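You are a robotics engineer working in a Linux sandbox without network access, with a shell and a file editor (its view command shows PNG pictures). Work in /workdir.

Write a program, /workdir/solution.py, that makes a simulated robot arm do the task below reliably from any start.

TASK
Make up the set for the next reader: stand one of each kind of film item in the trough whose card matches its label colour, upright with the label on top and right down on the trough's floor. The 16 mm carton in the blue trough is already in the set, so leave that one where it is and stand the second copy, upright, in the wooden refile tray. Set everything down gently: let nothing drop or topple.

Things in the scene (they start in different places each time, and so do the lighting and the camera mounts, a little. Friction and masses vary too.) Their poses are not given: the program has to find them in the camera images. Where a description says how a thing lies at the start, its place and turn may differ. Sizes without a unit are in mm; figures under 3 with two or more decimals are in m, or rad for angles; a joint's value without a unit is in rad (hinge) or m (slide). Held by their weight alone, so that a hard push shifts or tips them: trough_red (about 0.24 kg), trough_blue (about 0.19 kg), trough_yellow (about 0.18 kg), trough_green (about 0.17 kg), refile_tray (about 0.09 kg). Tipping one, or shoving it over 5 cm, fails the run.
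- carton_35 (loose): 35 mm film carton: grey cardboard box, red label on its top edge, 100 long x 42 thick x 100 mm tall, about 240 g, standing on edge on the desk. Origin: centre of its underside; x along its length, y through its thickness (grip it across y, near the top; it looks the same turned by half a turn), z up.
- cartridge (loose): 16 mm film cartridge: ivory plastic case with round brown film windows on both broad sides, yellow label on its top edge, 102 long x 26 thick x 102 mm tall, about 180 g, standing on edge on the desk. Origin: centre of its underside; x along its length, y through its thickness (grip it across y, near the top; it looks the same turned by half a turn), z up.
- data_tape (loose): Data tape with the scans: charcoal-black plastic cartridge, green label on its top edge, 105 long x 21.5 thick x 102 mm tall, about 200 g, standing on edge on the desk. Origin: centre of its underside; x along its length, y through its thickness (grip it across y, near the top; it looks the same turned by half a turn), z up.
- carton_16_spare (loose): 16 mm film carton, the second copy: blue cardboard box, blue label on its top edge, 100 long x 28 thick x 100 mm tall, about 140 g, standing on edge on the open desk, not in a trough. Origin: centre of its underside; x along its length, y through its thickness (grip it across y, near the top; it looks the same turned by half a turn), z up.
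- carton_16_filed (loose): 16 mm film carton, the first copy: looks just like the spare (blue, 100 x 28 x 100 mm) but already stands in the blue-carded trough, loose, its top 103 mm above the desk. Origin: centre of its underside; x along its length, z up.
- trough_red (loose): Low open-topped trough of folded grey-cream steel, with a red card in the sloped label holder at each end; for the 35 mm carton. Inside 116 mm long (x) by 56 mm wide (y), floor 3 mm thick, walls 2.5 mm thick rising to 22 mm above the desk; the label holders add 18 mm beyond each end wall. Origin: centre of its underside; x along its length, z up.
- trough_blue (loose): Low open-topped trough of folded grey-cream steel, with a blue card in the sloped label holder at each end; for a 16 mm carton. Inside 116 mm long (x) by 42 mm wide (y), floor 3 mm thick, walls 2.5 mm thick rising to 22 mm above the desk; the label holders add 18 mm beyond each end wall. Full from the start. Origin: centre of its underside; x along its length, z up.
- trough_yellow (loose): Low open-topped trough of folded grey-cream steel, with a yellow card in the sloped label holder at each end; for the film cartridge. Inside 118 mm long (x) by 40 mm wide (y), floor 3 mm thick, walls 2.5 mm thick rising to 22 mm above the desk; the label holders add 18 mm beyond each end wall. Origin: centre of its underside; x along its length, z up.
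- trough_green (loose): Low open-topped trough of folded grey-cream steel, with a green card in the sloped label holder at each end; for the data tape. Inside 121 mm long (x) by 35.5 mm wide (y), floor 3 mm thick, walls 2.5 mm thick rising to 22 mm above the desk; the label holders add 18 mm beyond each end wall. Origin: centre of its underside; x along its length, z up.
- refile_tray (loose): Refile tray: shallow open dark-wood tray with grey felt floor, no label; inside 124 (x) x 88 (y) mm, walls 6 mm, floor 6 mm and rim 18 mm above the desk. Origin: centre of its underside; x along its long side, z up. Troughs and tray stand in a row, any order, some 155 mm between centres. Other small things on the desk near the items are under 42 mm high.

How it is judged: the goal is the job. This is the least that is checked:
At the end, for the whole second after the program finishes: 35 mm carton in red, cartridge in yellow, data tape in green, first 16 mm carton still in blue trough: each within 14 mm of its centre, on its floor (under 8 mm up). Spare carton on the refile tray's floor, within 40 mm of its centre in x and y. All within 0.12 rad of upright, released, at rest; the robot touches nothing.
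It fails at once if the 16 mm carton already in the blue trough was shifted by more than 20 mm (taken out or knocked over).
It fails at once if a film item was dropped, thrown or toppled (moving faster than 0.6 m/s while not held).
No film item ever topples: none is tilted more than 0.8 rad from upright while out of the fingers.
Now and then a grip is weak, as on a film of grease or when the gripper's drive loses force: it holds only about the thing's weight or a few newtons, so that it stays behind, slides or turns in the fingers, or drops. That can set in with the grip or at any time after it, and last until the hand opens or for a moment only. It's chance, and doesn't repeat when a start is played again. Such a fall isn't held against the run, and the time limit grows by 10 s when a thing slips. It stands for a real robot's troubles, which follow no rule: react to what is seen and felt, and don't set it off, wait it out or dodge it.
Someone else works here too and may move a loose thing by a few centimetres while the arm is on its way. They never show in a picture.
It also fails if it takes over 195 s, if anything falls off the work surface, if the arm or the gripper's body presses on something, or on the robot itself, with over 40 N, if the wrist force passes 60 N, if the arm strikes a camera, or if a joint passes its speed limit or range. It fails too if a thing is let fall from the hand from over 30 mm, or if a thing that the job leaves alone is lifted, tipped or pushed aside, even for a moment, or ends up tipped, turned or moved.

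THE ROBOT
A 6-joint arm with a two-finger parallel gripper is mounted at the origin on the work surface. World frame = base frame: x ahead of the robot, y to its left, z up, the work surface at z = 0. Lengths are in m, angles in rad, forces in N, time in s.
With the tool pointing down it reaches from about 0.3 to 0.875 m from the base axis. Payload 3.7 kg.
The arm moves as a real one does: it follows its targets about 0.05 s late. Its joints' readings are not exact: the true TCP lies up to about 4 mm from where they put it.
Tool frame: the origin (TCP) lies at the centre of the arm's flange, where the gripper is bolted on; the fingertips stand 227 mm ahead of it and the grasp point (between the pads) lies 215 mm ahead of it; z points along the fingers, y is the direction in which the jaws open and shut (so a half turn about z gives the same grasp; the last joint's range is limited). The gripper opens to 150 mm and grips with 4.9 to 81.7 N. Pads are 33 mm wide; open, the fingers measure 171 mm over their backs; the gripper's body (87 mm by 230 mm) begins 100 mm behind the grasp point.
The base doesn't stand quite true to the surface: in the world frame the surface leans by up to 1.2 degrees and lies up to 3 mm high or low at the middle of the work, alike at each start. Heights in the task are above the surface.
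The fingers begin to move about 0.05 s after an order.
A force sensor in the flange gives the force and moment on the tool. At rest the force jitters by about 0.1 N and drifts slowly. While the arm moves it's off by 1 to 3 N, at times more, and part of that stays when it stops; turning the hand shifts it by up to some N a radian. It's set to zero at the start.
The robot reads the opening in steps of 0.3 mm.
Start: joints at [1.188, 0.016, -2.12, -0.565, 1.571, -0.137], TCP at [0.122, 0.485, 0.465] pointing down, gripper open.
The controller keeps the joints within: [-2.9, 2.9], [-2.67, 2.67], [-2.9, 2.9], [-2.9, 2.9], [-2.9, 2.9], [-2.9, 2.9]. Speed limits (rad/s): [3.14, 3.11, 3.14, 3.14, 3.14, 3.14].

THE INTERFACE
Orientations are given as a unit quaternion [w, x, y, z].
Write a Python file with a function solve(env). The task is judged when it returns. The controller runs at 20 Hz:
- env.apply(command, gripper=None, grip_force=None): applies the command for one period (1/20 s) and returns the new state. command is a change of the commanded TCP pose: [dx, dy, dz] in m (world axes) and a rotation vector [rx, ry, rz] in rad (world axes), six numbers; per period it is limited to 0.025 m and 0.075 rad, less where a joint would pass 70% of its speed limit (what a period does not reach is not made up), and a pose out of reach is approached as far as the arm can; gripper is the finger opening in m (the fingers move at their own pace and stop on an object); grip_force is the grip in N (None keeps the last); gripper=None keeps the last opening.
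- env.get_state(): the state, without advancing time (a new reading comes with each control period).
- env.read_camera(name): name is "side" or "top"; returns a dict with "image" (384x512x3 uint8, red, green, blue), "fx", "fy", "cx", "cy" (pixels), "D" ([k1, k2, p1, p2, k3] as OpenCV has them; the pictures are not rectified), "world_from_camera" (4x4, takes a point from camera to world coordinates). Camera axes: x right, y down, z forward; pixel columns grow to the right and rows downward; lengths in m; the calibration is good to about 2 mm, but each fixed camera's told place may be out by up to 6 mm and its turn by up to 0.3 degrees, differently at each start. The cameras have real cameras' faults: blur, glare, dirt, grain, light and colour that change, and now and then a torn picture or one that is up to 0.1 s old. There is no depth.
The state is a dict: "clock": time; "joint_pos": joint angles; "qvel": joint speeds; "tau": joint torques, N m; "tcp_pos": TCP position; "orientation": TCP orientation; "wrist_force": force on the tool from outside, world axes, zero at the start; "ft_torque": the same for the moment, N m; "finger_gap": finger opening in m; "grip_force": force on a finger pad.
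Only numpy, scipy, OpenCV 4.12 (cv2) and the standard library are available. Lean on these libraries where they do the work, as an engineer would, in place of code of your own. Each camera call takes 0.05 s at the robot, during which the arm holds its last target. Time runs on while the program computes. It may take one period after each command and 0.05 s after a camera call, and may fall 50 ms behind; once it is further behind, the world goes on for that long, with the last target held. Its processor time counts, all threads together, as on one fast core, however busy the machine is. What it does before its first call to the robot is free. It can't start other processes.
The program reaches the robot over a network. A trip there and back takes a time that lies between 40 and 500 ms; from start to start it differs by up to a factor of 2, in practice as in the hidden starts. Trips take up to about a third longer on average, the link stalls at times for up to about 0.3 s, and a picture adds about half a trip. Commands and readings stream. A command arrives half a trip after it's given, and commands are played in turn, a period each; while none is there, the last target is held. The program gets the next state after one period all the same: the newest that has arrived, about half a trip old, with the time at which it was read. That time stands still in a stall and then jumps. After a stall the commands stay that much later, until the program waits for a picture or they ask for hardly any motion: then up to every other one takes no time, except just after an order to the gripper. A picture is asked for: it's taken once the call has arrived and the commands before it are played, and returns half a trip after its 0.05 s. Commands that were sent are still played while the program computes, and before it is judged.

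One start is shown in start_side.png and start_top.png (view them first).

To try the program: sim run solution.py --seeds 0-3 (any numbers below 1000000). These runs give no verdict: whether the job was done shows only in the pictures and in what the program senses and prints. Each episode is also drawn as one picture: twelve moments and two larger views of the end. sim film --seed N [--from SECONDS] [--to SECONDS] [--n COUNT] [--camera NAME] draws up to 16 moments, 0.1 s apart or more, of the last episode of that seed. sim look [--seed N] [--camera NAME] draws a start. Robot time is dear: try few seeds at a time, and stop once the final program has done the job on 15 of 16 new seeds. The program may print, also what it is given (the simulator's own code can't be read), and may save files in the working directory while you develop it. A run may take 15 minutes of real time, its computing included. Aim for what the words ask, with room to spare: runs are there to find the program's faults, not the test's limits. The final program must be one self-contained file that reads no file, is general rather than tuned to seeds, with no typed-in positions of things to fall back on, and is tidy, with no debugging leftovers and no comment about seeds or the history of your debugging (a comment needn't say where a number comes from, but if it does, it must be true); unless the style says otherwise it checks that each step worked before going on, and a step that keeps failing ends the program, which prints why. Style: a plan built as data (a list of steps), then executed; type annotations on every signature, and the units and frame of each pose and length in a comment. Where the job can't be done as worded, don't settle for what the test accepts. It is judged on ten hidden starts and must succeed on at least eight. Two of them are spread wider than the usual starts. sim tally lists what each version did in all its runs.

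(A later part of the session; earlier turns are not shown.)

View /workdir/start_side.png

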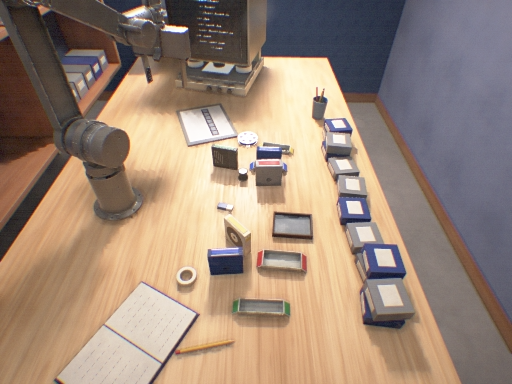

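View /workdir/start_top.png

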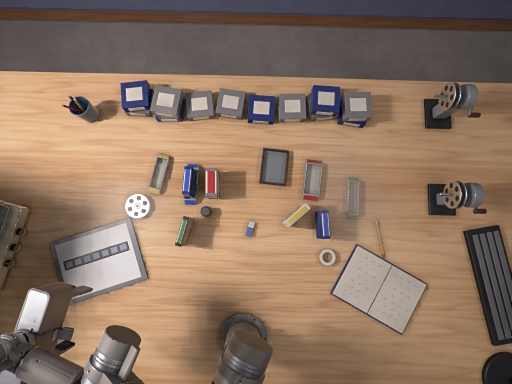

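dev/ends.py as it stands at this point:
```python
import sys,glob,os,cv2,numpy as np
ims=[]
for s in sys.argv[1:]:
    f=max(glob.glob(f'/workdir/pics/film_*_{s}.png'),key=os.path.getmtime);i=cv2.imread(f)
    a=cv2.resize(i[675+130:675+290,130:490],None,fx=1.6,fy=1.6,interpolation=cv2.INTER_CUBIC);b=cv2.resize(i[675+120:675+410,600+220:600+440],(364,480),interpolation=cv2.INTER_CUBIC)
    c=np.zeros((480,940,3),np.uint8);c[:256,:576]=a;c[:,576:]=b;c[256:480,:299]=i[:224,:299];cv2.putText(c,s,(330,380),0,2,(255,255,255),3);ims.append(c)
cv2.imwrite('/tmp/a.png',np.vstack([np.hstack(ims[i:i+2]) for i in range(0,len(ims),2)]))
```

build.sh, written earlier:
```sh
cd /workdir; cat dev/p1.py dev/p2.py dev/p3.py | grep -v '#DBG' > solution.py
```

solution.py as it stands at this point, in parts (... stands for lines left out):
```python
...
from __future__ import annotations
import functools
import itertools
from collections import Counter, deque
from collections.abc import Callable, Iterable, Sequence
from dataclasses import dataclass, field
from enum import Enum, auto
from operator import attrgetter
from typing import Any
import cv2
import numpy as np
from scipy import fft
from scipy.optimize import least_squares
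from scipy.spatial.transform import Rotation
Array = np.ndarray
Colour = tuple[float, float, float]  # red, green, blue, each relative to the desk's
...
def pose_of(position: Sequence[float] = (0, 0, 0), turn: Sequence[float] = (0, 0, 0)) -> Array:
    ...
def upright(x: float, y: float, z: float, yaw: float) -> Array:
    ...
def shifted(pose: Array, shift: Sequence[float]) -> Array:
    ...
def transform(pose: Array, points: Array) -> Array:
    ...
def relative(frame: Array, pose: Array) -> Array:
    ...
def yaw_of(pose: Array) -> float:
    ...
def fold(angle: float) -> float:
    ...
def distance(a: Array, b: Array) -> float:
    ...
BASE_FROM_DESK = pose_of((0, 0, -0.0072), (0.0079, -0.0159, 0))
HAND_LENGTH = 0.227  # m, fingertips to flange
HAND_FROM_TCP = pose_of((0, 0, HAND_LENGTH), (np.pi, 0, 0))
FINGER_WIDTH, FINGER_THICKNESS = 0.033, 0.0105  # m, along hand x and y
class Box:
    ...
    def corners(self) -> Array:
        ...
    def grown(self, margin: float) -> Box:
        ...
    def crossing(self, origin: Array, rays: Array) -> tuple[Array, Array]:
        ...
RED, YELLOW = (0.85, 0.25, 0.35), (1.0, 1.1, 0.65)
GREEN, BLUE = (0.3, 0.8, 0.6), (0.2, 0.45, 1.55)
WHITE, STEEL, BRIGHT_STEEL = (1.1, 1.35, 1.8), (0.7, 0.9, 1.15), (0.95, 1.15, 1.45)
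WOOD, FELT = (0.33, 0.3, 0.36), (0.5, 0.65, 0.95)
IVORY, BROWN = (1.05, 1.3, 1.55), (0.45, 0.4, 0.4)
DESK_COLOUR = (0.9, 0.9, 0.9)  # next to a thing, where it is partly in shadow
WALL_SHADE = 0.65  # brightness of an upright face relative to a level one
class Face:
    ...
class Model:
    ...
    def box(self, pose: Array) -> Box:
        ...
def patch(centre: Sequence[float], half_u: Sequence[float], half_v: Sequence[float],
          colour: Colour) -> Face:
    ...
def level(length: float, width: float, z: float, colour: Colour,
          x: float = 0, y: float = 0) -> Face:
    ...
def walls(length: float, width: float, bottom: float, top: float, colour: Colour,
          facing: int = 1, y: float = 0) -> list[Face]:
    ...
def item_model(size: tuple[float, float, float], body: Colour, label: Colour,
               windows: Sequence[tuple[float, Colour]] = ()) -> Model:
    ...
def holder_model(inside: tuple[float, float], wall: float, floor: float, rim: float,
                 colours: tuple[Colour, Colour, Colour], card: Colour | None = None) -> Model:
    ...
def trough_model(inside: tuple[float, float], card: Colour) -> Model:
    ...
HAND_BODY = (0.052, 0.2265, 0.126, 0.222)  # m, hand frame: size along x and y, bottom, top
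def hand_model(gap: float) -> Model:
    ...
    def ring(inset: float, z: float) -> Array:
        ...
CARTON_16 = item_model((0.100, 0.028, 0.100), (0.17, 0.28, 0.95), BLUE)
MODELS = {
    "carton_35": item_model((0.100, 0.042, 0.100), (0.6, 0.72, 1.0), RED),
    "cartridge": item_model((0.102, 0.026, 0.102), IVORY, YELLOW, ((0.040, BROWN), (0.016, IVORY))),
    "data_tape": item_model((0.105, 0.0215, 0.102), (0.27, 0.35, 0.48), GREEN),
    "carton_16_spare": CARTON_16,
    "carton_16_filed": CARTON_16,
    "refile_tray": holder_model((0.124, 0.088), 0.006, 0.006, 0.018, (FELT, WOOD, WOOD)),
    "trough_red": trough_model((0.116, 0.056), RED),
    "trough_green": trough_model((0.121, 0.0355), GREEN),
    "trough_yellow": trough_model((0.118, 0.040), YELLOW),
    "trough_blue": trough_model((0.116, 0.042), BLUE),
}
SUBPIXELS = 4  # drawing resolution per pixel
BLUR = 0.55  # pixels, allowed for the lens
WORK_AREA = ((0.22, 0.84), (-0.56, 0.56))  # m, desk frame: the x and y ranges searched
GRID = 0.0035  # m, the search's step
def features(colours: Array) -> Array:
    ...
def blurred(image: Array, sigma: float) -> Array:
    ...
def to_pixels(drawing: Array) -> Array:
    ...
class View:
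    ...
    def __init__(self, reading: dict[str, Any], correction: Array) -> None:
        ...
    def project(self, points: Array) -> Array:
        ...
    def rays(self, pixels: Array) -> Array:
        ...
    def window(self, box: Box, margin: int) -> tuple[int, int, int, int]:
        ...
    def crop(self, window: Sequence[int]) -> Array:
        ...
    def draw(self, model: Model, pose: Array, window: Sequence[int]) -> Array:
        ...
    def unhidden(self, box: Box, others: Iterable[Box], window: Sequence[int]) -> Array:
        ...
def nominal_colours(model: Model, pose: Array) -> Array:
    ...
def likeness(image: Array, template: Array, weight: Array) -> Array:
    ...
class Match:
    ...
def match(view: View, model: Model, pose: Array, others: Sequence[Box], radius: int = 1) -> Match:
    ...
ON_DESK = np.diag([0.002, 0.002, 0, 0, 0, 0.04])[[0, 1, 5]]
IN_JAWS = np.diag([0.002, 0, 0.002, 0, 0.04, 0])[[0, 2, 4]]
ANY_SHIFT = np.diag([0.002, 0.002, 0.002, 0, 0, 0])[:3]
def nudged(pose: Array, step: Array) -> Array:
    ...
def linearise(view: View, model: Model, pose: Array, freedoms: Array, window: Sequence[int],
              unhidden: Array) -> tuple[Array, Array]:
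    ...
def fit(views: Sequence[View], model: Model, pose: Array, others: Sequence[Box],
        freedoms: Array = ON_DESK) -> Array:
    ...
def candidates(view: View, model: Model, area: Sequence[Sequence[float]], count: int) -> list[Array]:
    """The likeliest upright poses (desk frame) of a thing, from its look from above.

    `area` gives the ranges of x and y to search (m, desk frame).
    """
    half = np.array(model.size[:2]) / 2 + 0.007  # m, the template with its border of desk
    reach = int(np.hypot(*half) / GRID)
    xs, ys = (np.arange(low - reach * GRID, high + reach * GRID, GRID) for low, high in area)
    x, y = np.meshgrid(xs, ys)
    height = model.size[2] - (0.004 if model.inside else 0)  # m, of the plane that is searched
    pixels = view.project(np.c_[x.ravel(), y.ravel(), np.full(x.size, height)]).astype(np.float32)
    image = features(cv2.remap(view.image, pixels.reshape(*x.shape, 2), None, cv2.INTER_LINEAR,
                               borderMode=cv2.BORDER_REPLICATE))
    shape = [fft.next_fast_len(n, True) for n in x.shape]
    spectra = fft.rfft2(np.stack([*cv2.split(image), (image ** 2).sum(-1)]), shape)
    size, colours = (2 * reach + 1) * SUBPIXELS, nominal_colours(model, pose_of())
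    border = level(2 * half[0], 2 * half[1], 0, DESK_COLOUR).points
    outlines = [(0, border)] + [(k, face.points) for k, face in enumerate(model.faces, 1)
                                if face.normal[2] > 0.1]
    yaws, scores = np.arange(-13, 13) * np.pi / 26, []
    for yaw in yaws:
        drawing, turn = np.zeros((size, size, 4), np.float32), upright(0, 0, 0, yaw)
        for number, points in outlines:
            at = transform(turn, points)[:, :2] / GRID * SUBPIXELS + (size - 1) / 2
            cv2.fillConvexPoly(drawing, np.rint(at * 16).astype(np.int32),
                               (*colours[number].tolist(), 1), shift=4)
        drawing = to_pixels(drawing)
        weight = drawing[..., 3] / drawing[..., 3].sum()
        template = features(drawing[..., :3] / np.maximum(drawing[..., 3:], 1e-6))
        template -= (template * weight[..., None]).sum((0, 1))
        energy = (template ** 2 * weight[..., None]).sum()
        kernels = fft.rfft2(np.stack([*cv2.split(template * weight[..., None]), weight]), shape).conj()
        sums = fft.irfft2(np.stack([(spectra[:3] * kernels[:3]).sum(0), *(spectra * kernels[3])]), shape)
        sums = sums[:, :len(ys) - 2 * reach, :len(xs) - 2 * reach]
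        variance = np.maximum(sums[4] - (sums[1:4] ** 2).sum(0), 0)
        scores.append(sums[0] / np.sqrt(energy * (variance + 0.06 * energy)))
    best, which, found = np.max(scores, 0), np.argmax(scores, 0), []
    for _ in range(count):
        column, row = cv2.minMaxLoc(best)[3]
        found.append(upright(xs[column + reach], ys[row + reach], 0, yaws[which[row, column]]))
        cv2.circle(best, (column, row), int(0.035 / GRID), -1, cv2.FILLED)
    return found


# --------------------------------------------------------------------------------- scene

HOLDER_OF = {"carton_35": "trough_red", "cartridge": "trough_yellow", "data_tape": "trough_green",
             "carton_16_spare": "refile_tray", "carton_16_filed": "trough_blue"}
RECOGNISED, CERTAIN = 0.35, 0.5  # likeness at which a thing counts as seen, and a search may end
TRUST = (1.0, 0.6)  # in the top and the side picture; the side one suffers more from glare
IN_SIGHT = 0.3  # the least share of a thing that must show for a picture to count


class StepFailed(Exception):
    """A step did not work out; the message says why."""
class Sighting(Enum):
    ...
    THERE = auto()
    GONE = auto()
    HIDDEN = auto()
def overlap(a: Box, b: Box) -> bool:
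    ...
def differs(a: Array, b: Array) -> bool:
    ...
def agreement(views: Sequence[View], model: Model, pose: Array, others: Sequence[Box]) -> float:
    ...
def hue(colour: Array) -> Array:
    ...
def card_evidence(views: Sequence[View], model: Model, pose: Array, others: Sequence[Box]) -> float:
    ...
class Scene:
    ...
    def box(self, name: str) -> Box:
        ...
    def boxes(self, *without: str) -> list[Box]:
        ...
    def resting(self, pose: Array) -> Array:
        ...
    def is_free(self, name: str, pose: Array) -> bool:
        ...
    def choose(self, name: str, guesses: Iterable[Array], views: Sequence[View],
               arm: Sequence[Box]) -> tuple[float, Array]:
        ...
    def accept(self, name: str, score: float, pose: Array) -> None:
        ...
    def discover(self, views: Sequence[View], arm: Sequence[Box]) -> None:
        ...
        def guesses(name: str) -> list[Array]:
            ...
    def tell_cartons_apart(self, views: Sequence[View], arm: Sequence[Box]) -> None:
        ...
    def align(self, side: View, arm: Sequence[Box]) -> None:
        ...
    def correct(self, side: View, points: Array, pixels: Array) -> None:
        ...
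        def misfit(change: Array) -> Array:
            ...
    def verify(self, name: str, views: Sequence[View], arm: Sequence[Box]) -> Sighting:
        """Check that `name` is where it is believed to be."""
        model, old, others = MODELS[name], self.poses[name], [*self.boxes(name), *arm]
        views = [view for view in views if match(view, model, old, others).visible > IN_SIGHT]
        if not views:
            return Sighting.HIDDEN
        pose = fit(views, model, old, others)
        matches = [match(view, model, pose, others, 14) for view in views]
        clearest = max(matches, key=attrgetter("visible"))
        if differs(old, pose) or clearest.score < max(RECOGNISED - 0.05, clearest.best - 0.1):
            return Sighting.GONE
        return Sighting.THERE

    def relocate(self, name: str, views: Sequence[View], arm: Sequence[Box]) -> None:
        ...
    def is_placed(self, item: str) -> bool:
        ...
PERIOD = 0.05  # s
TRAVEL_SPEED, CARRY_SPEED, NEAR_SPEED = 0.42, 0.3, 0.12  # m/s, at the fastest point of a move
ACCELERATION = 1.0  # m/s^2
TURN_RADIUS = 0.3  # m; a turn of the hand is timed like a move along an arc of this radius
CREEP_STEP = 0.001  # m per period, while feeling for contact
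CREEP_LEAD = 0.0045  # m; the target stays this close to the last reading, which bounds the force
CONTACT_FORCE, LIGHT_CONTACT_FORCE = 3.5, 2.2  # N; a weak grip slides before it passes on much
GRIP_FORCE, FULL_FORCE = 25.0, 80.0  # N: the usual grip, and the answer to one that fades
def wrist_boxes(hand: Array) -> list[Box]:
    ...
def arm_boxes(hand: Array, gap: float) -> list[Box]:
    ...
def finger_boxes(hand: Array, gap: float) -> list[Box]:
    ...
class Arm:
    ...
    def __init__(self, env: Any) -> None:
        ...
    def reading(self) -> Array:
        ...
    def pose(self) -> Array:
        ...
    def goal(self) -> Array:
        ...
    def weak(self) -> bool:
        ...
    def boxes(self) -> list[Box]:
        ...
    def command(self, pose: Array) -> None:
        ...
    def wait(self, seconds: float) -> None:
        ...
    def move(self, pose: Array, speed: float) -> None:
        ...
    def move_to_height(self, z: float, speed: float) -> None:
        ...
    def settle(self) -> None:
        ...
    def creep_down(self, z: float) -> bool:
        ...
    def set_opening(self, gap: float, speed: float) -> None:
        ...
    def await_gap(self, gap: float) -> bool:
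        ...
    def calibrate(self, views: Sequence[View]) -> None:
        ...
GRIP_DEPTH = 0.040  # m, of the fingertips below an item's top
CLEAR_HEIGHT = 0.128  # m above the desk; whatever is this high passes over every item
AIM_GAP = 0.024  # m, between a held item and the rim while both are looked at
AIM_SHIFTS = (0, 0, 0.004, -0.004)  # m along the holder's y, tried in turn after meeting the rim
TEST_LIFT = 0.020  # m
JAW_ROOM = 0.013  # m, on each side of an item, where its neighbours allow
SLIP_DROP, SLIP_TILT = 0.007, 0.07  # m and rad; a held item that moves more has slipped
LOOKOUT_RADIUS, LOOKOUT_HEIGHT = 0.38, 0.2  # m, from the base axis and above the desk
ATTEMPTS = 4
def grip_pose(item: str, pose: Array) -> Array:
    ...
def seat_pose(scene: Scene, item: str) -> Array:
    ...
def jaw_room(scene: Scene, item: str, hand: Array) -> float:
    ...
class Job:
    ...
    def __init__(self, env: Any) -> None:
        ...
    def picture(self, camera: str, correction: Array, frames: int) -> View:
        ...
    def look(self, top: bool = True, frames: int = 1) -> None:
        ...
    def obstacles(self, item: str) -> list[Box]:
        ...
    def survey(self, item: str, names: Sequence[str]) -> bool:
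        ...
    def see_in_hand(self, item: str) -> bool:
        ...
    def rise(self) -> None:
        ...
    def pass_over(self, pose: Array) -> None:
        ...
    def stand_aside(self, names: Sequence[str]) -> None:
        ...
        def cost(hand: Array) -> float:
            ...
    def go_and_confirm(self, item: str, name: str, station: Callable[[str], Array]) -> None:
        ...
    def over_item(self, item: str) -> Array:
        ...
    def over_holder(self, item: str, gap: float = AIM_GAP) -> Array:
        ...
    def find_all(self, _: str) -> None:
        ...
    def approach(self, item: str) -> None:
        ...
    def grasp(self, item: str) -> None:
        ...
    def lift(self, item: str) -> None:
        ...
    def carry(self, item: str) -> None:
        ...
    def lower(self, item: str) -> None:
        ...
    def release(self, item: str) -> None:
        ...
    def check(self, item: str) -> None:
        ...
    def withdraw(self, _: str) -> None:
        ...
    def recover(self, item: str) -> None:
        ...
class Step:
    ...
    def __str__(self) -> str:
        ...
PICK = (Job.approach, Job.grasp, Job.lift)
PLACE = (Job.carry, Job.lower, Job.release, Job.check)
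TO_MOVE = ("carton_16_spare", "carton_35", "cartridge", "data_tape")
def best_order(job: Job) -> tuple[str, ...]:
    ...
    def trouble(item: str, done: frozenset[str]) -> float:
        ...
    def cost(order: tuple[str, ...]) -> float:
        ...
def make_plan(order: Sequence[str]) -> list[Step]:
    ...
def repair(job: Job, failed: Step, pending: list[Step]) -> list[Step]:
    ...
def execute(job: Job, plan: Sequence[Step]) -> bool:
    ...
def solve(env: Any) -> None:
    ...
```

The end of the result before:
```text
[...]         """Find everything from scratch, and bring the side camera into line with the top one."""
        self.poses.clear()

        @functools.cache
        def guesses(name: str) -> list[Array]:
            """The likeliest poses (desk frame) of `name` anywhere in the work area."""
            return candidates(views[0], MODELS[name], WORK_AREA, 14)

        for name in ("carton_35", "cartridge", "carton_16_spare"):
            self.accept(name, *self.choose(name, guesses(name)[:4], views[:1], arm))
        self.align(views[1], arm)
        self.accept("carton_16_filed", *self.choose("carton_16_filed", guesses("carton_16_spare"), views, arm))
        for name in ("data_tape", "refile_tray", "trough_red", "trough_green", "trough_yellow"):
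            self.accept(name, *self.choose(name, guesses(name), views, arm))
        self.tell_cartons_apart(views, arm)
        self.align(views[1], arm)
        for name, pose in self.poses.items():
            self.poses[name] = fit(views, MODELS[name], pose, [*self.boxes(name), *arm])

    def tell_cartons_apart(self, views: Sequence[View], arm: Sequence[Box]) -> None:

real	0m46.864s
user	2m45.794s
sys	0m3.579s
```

```bash
cd /workdir; sed -i 's/RECOGNISED, CERTAIN = 0.35, 0.5/RECOGNISED, CERTAIN = 0.4, 0.5/; s/max(RECOGNISED - 0.05, /max(RECOGNISED - 0.1, /' dev/p2.py; bash dev/build.sh; sim run solution.py --seeds 300-307 | grep -v -E 'drawn|printed'; python3 dev/ends.py $(seq 300 307)
```

View /tmp/a.png

```text
seed 300: ran (75.2 s, 6.29 s of it while the program computed)
  peaks (forces smoothed over 0.04 s; joint_speed as a share of its limit): {'wrist_N': 18.31, 'joint_speed': 0.32}; upsets: ['carton_35 was moved 15 mm at 28.9 s']
    carton_35 is 15 mm from where it was
    the set is made up
seed 301: ran (78.63 s, 6.65 s of it while the program computed)
  peaks (forces smoothed over 0.04 s; joint_speed as a share of its limit): {'wrist_N': 18.83, 'joint_speed': 0.32}; upsets: ['carton_35 was moved 23 mm at 21.0 s']
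    data_tape is 5 mm from where it was
    carton_35 is 23 mm from where it was
    carton_16_spare is 7 mm from where it was
    the set is made up
seed 302: ran (82.98 s, 7.22 s of it while the program computed)
  peaks (forces smoothed over 0.04 s; joint_speed as a share of its limit): {'wrist_N': 16.74, 'joint_speed': 0.35}; upsets: ['carton_35 was moved 35 mm at 6.2 s']
    carton_35 is 35 mm from where it was
    the grip faded to 21 N; squeezing harder
    the set is made up
seed 303: ran (76.98 s, 6.12 s of it while the program computed)
  peaks (forces smoothed over 0.04 s; joint_speed as a share of its limit): {'wrist_N': 19.81, 'joint_speed': 0.35}
    the set is made up
seed 304: ran (92.22 s, 7.27 s of it while the program computed)
  peaks (forces smoothed over 0.04 s; joint_speed as a share of its limit): {'wrist_N': 19.18, 'joint_speed': 0.34}
    the grip faded to 14 N; squeezing harder
    refile_tray is 5 mm from where it was
    cartridge is 6 mm from where it was
    the set is made up
seed 305: ran (80.76 s, 6.89 s of it while the program computed)
  peaks (forces smoothed over 0.04 s; joint_speed as a share of its limit): {'wrist_N': 18.73, 'joint_speed': 0.4}; upsets: ['carton_35 was moved 32 mm at 5.5 s']
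    carton_35 is 32 mm from where it was
    carton_16_spare is 6 mm from where it was
    the set is made up
seed 306: ran (79.93 s, 6.8 s of it while the program computed)
  peaks (forces smoothed over 0.04 s; joint_speed as a share of its limit): {'wrist_N': 19.21, 'joint_speed': 0.38}; upsets: ['carton_35 was moved 31 mm at 5.7 s']
    carton_35 is 31 mm from where it was
    carton_35 is 5 mm from where it was
    the set is made up
seed 307: ran (78.48 s, 6.34 s of it while the program computed)
  peaks (forces smoothed over 0.04 s; joint_speed as a share of its limit): {'wrist_N': 19.31, 'joint_speed': 0.33}
    the set is made up
8 run
```

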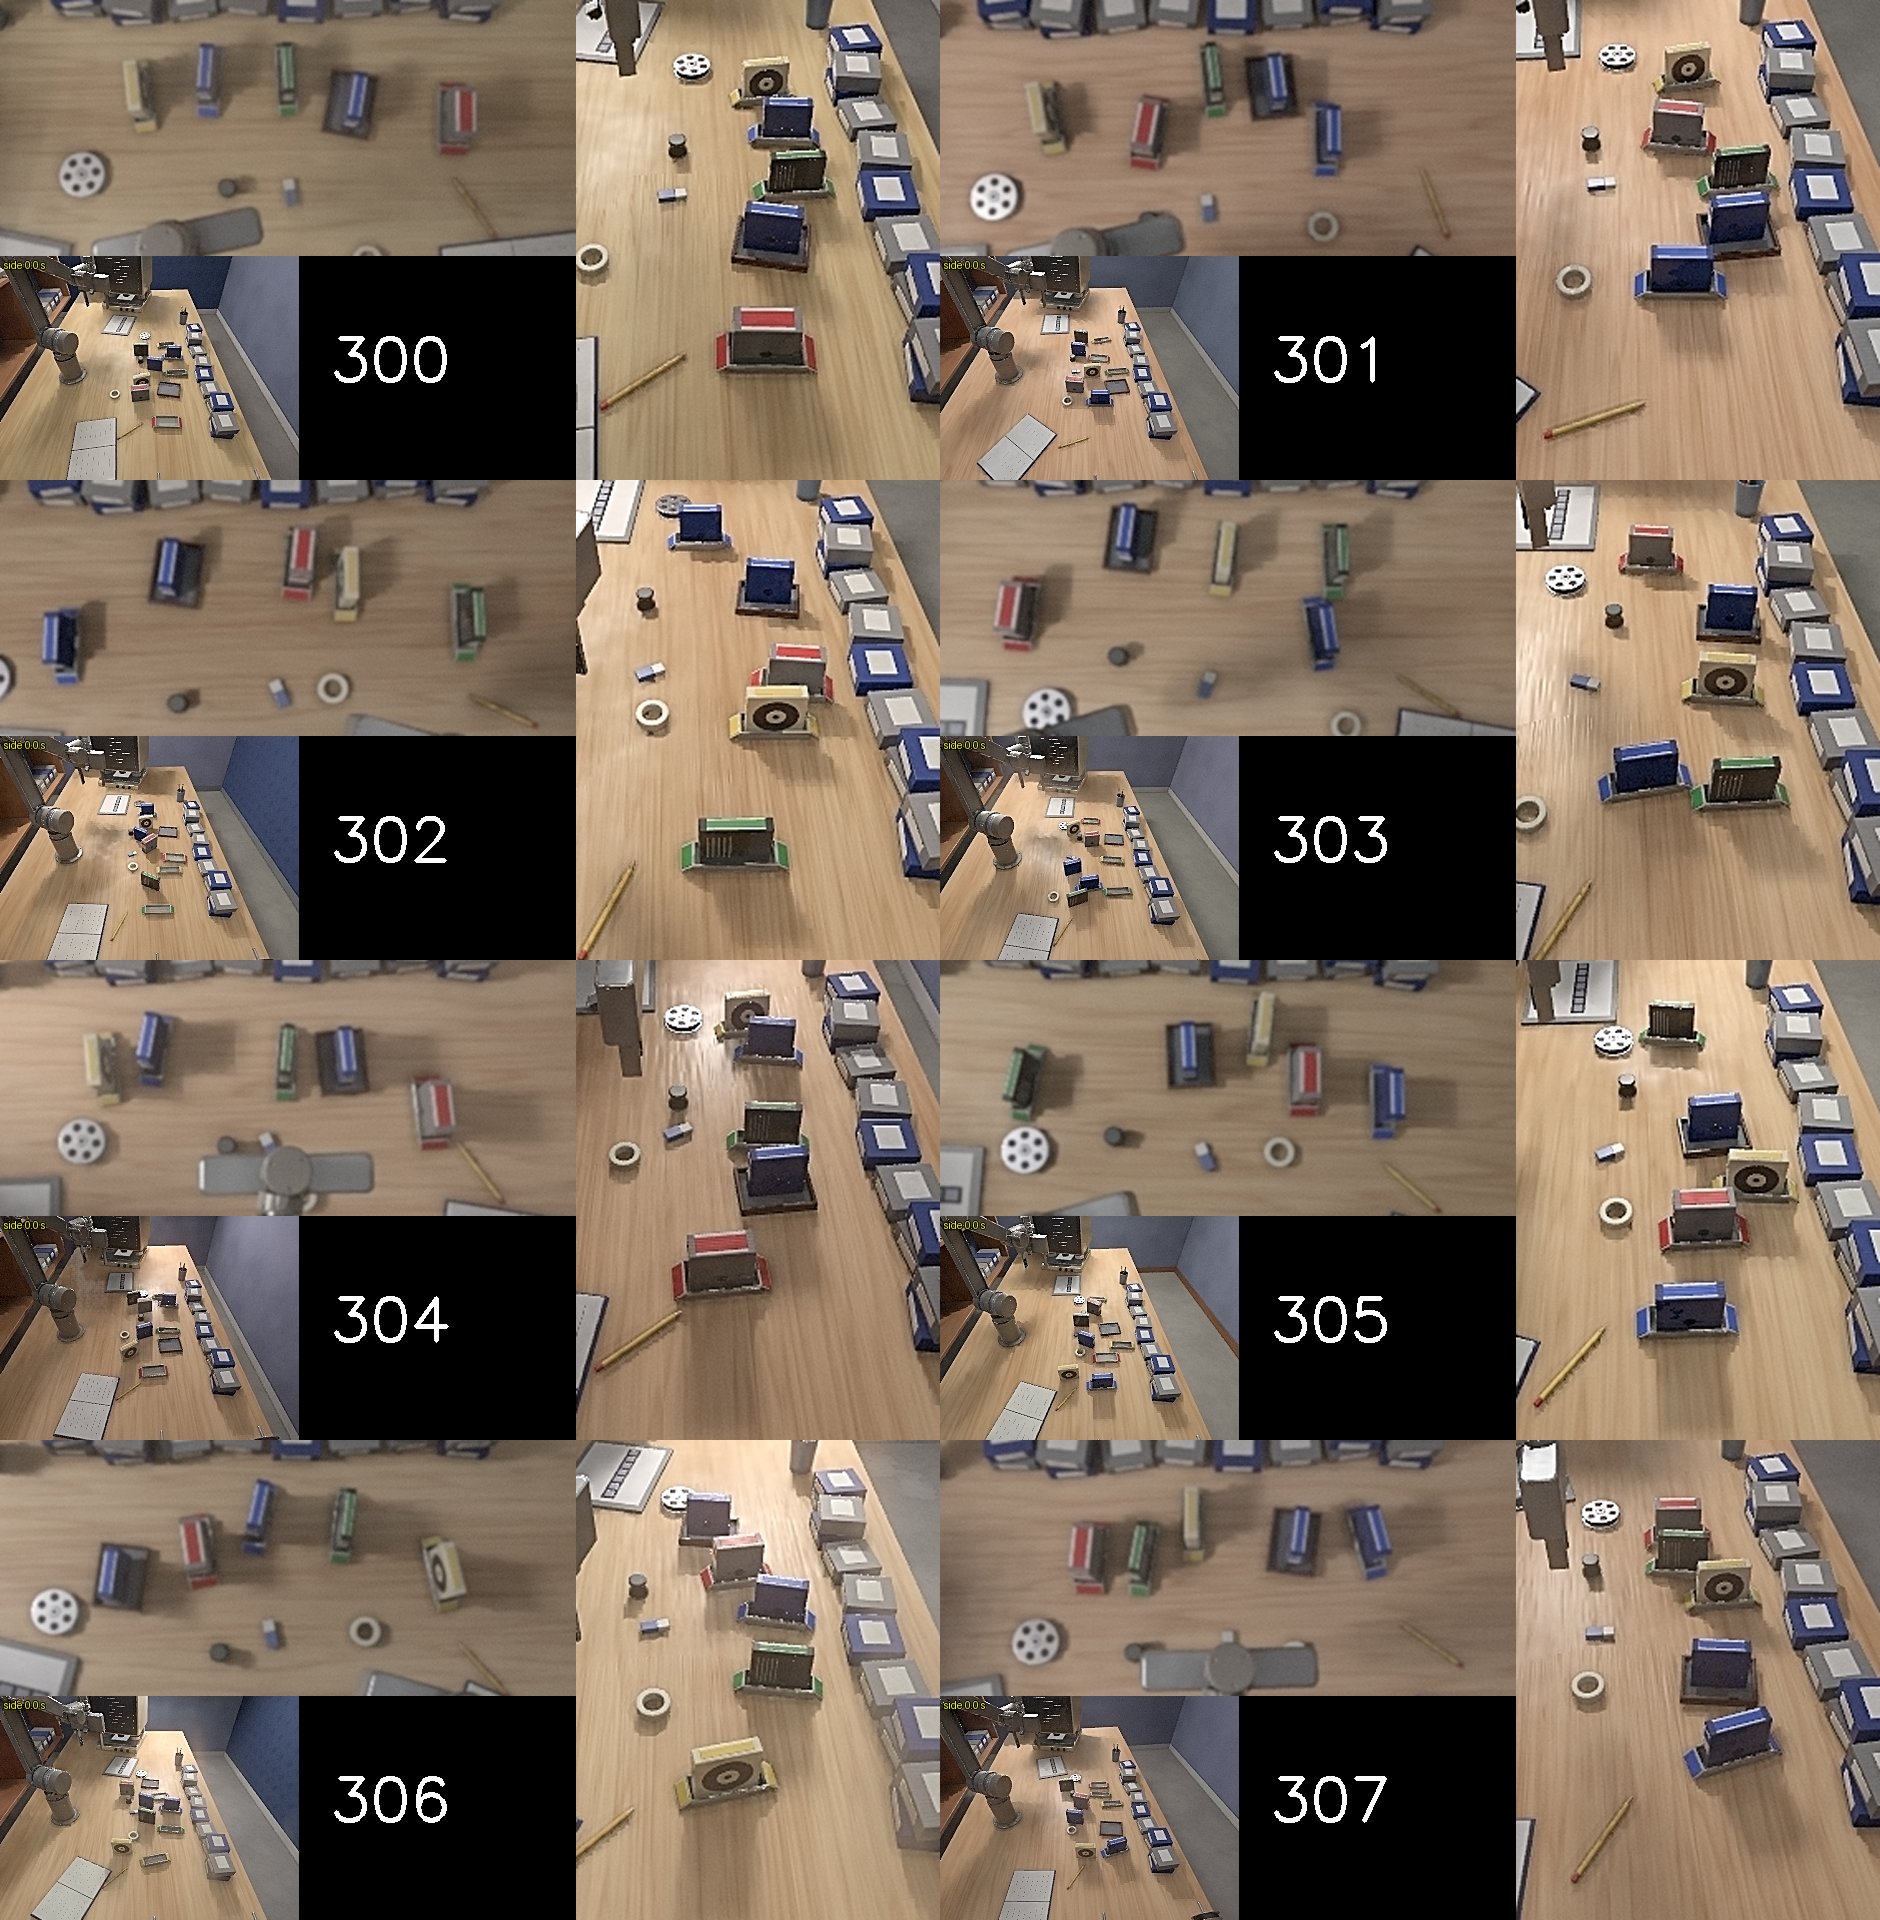

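```bash
cd /workdir; sim run solution.py --seeds 308-315 | grep -v -E 'drawn|printed'; python3 dev/ends.py $(seq 308 315)
```

View /tmp/a.png

```text
seed 308: ran (81.0 s, 7.38 s of it while the program computed)
  peaks (forces smoothed over 0.04 s; joint_speed as a share of its limit): {'wrist_N': 45.0, 'joint_speed': 0.3}; upsets: ['carton_35 was moved 21 mm at 5.4 s']
    carton_35 is 21 mm from where it was
    the grip faded to 14 N; squeezing harder
    lift carton_16_spare failed: the grip was too weak to trust
    the set is made up
seed 309: ran (77.92 s, 6.62 s of it while the program computed)
  peaks (forces smoothed over 0.04 s; joint_speed as a share of its limit): {'wrist_N': 19.38, 'joint_speed': 0.34}
    cartridge is 6 mm from where it was
    the set is made up
seed 310: ran (76.0 s, 6.29 s of it while the program computed)
  peaks (forces smoothed over 0.04 s; joint_speed as a share of its limit): {'wrist_N': 17.07, 'joint_speed': 0.39}
    cartridge is 5 mm from where it was
    the set is made up
seed 311: ran (74.68 s, 6.21 s of it while the program computed)
  peaks (forces smoothed over 0.04 s; joint_speed as a share of its limit): {'wrist_N': 28.61, 'joint_speed': 0.33}
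    data_tape is 7 mm from where it was
    the set is made up
seed 312: ran (91.18 s, 7.77 s of it while the program computed)
  peaks (forces smoothed over 0.04 s; joint_speed as a share of its limit): {'wrist_N': 25.97, 'joint_speed': 0.45}; upsets: ['carton_35 was moved 31 mm at 5.9 s']
    carton_35 is 31 mm from where it was
    the set is made up
seed 313: ran (81.04 s, 7.21 s of it while the program computed)
  peaks (forces smoothed over 0.04 s; joint_speed as a share of its limit): {'wrist_N': 21.14, 'joint_speed': 0.35}; upsets: ['carton_35 was moved 16 mm at 14.4 s']
    carton_35 is 16 mm from where it was
    the set is made up
seed 314: ran (91.79 s, 7.52 s of it while the program computed)
  peaks (forces smoothed over 0.04 s; joint_speed as a share of its limit): {'wrist_N': 21.13, 'joint_speed': 0.33}; upsets: ['carton_35 was moved 18 mm at 5.8 s']
    carton_35 is 18 mm from where it was
    the grip faded to 14 N; squeezing harder
    lift carton_16_spare failed: the grip was too weak to trust
    cartridge is 6 mm from where it was
    the set is made up
seed 315: ran (83.63 s, 7.78 s of it while the program computed)
  peaks (forces smoothed over 0.04 s; joint_speed as a share of its limit): {'wrist_N': 19.34, 'joint_speed': 0.35}
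    the grip faded to 13 N; squeezing harder
    carry carton_35 failed: the item slipped out of the fingers
    cartridge is 7 mm from where it was
    the set is made up
8 run
```

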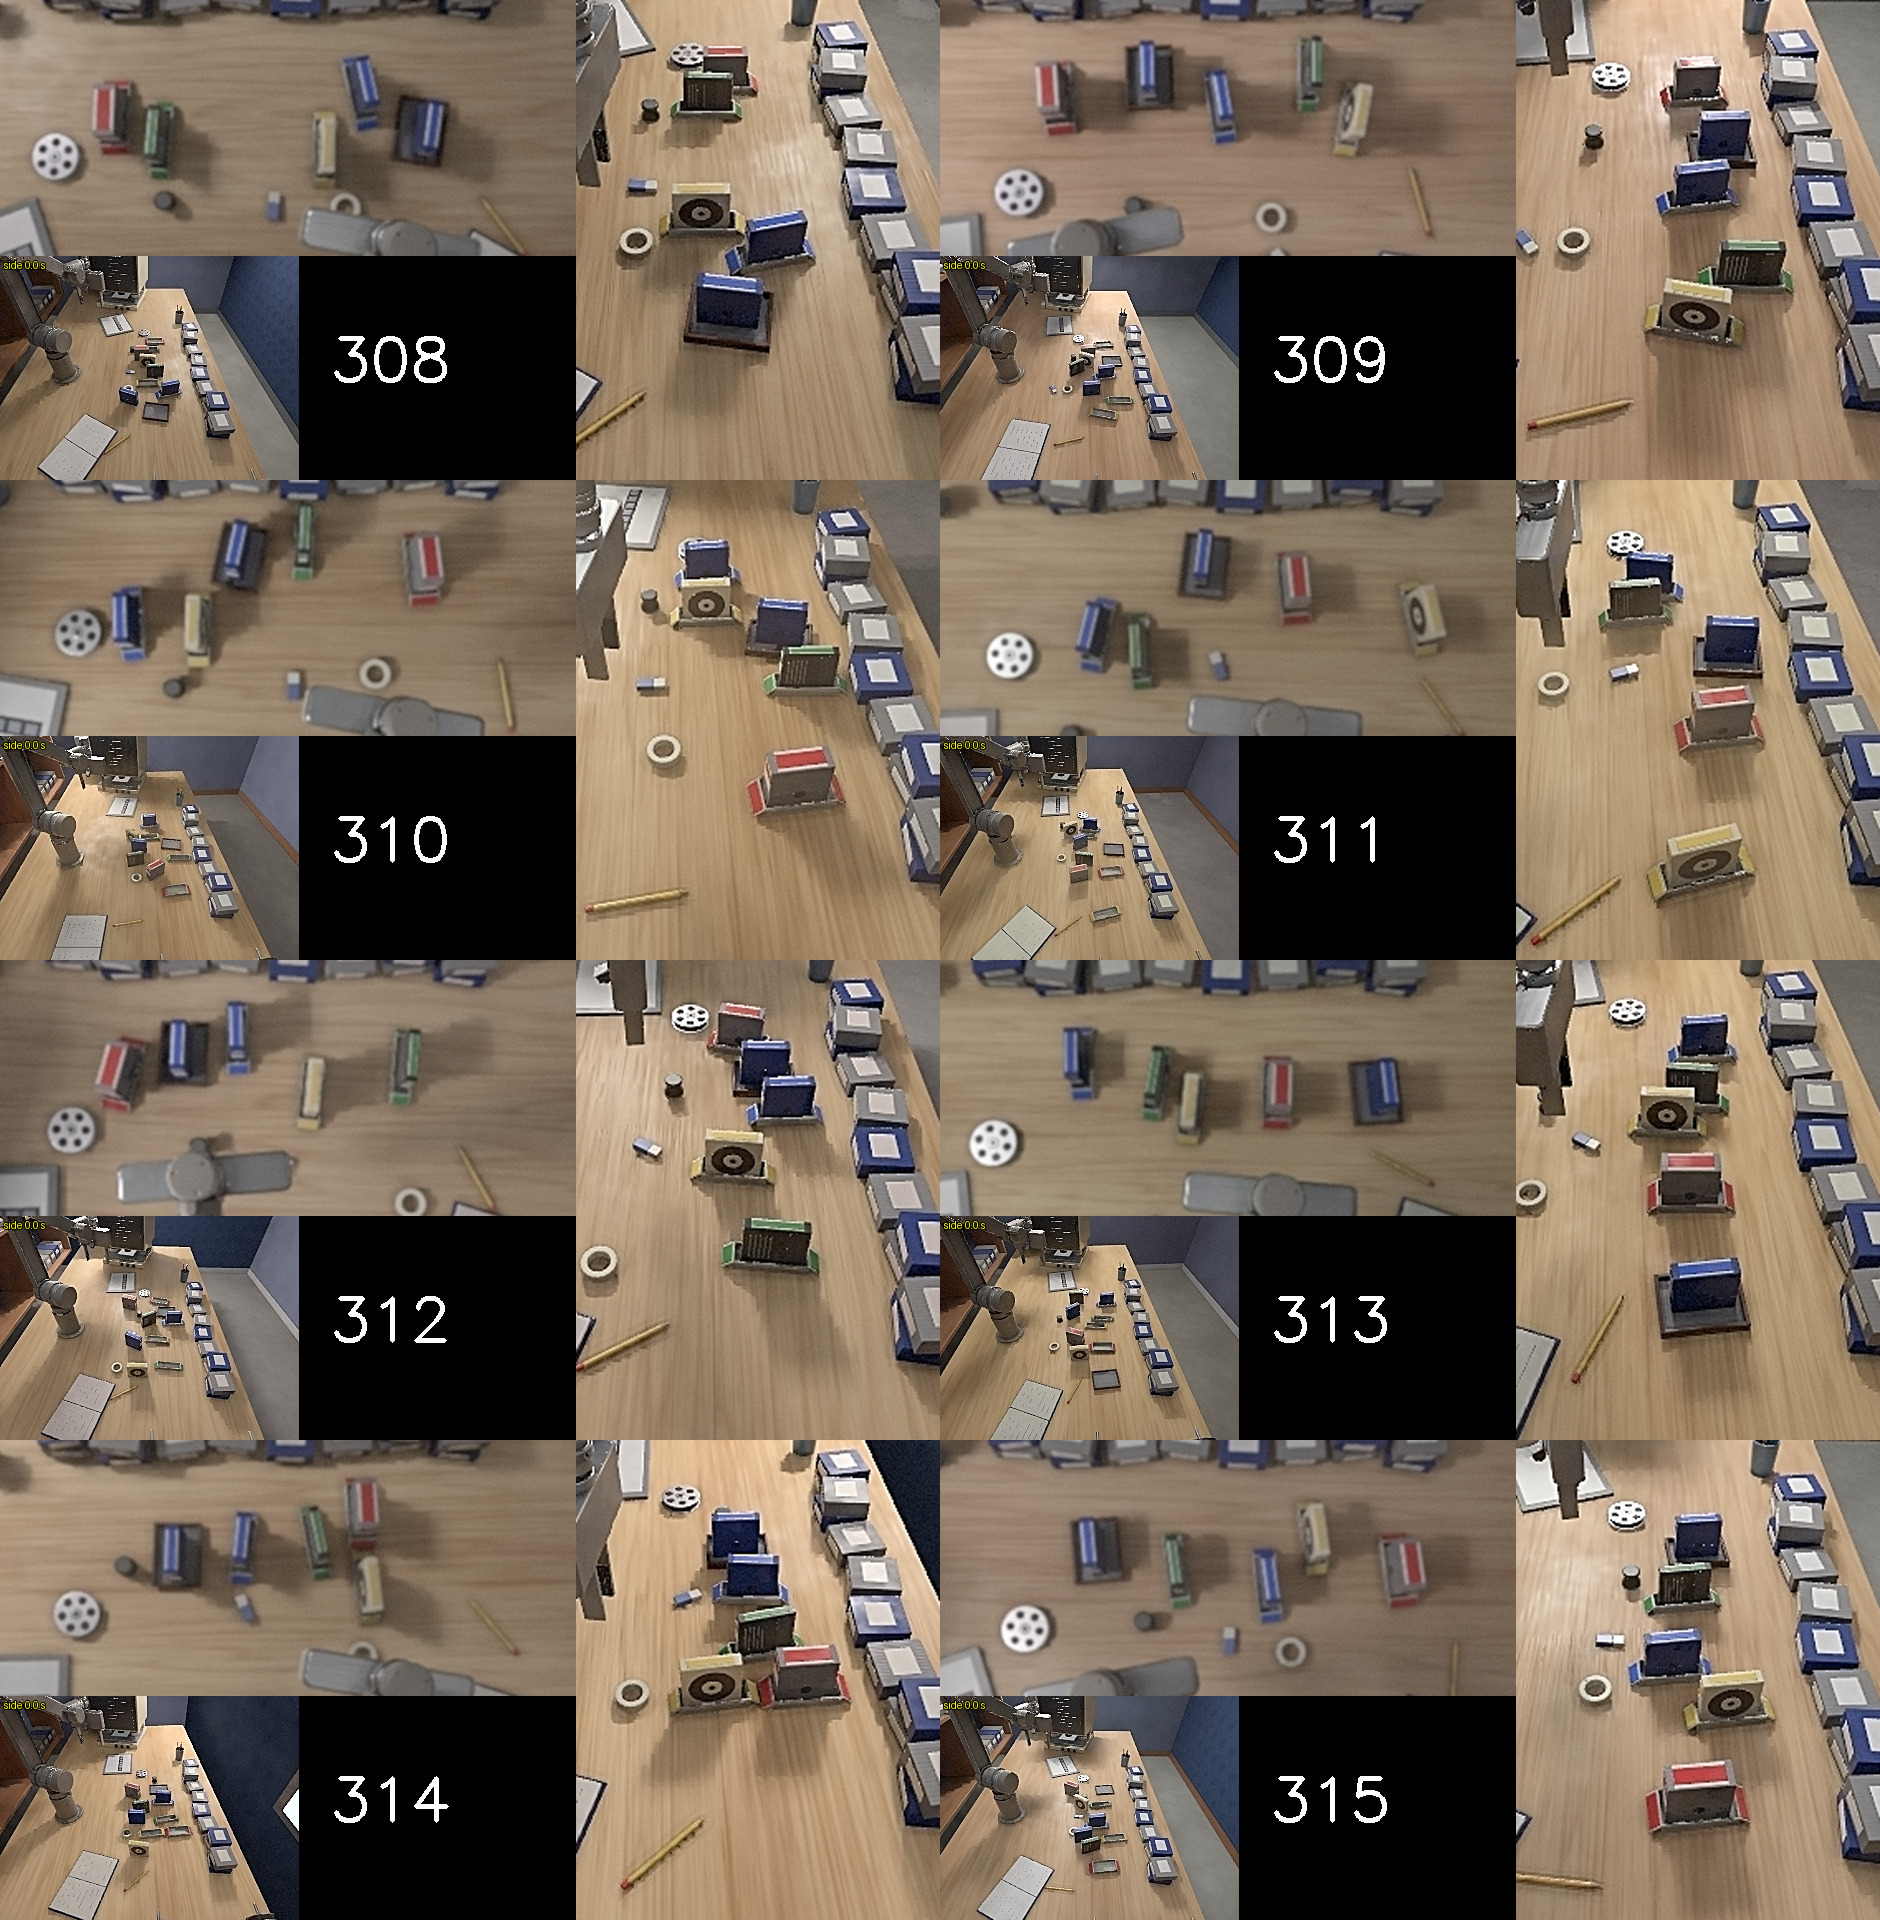

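```bash
cd /workdir; sim tally | tail -30; cp $(ls -t pics/film_*_315.png | head -1) /tmp/a.png; grep -n -iE 'seed|DBG|open\(|pickle' solution.py; awk 'length>115' solution.py | wc -l
```

View /tmp/a.png

```text
versions 1-1: 2 runs
version 2, dev/cap.py: 71 runs, on seeds 0-19,103,200-249; peak wrist force 0 N, highest fall 0 mm, largest shift of a thing to be left alone 0 mm
version 3, dev/exp1.py: 1 runs, on seeds 1; peak wrist force 66 N, highest fall 0 mm, largest shift of a thing to be left alone 0 mm
version 4, dev/exp1.py: 1 runs, on seeds 1; peak wrist force 31 N, highest fall 0 mm, largest shift of a thing to be left alone 0 mm
version 5, dev/try.py: 1 runs, on seeds 1; peak wrist force 13 N, highest fall 0 mm, largest shift of a thing to be left alone 0 mm
version 6, dev/try.py: 3 runs, on seeds 1-3; peak wrist force 29 N, highest fall 0 mm, largest shift of a thing to be left alone 0 mm
version 7, dev/try.py: 6 runs, on seeds 4-9; peak wrist force 22 N, highest fall 0 mm, largest shift of a thing to be left alone 0 mm
version 8, dev/try.py: 8 runs, on seeds 10-17; peak wrist force 26 N, highest fall 0 mm, largest shift of a thing to be left alone 0 mm
version 9, dev/try.py: 8 runs, on seeds 20-27; peak wrist force 27 N, highest fall 0 mm, largest shift of a thing to be left alone 268 mm
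version 10, dev/try.py: 1 runs, on seeds 26; peak wrist force 27 N, highest fall 24 mm, largest shift of a thing to be left alone 0 mm
version 11, dev/try.py: 1 runs, on seeds 25; peak wrist force 21 N, highest fall 103 mm, largest shift of a thing to be left alone 0 mm
version 12, solution.py: 8 runs, on seeds 100-107; peak wrist force 25 N, highest fall 0 mm, largest shift of a thing to be left alone 0 mm
version 13, solution.py as it stands: 16 runs, on seeds 300-315; peak wrist force 45 N, highest fall 0 mm, largest shift of a thing to be left alone 0 mm
0
```

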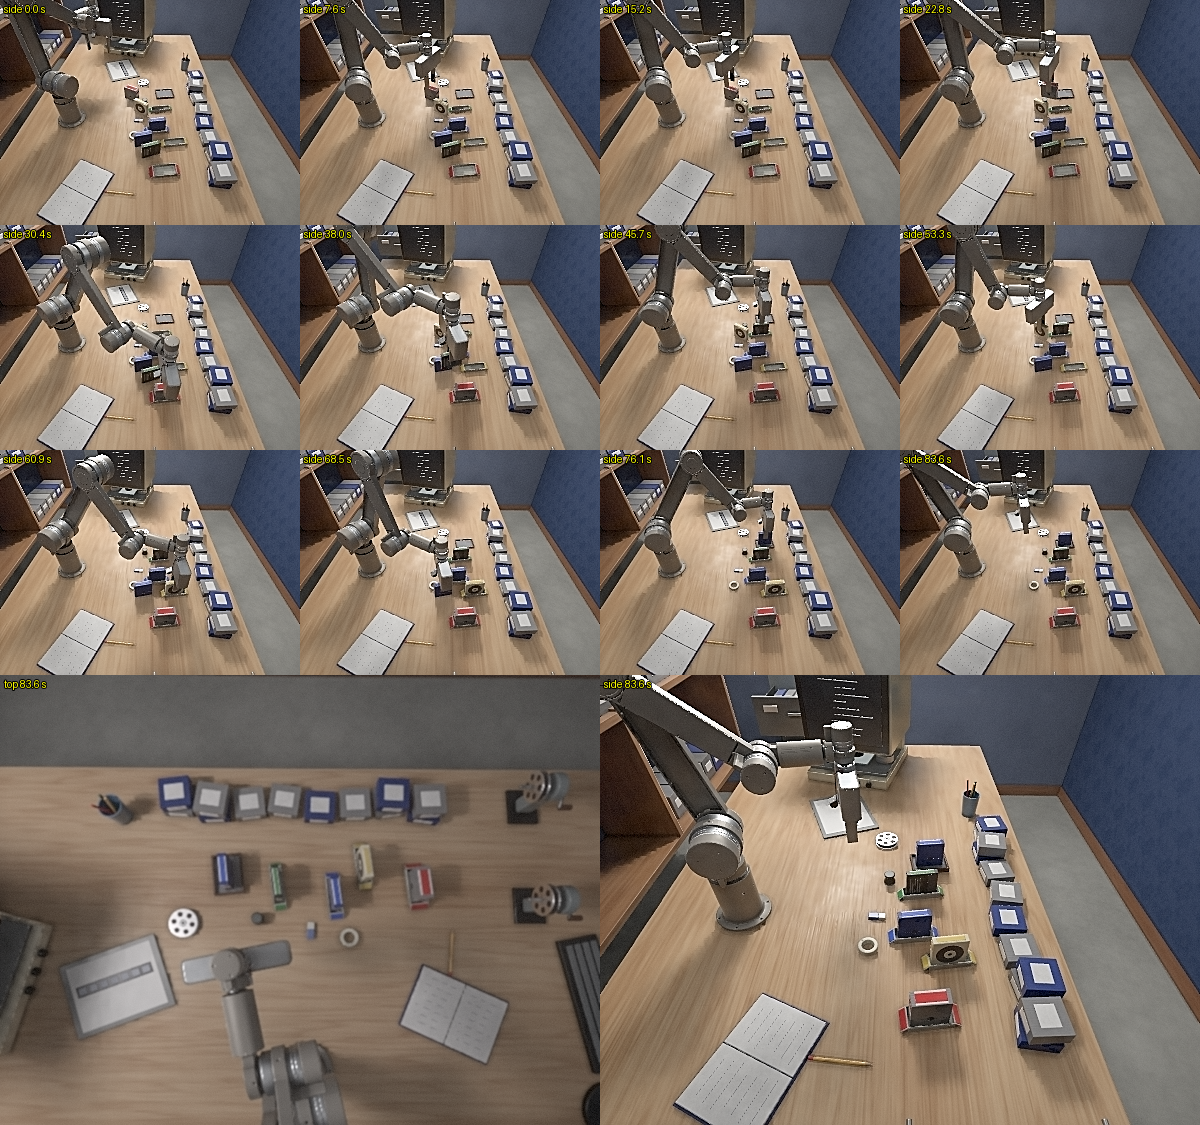

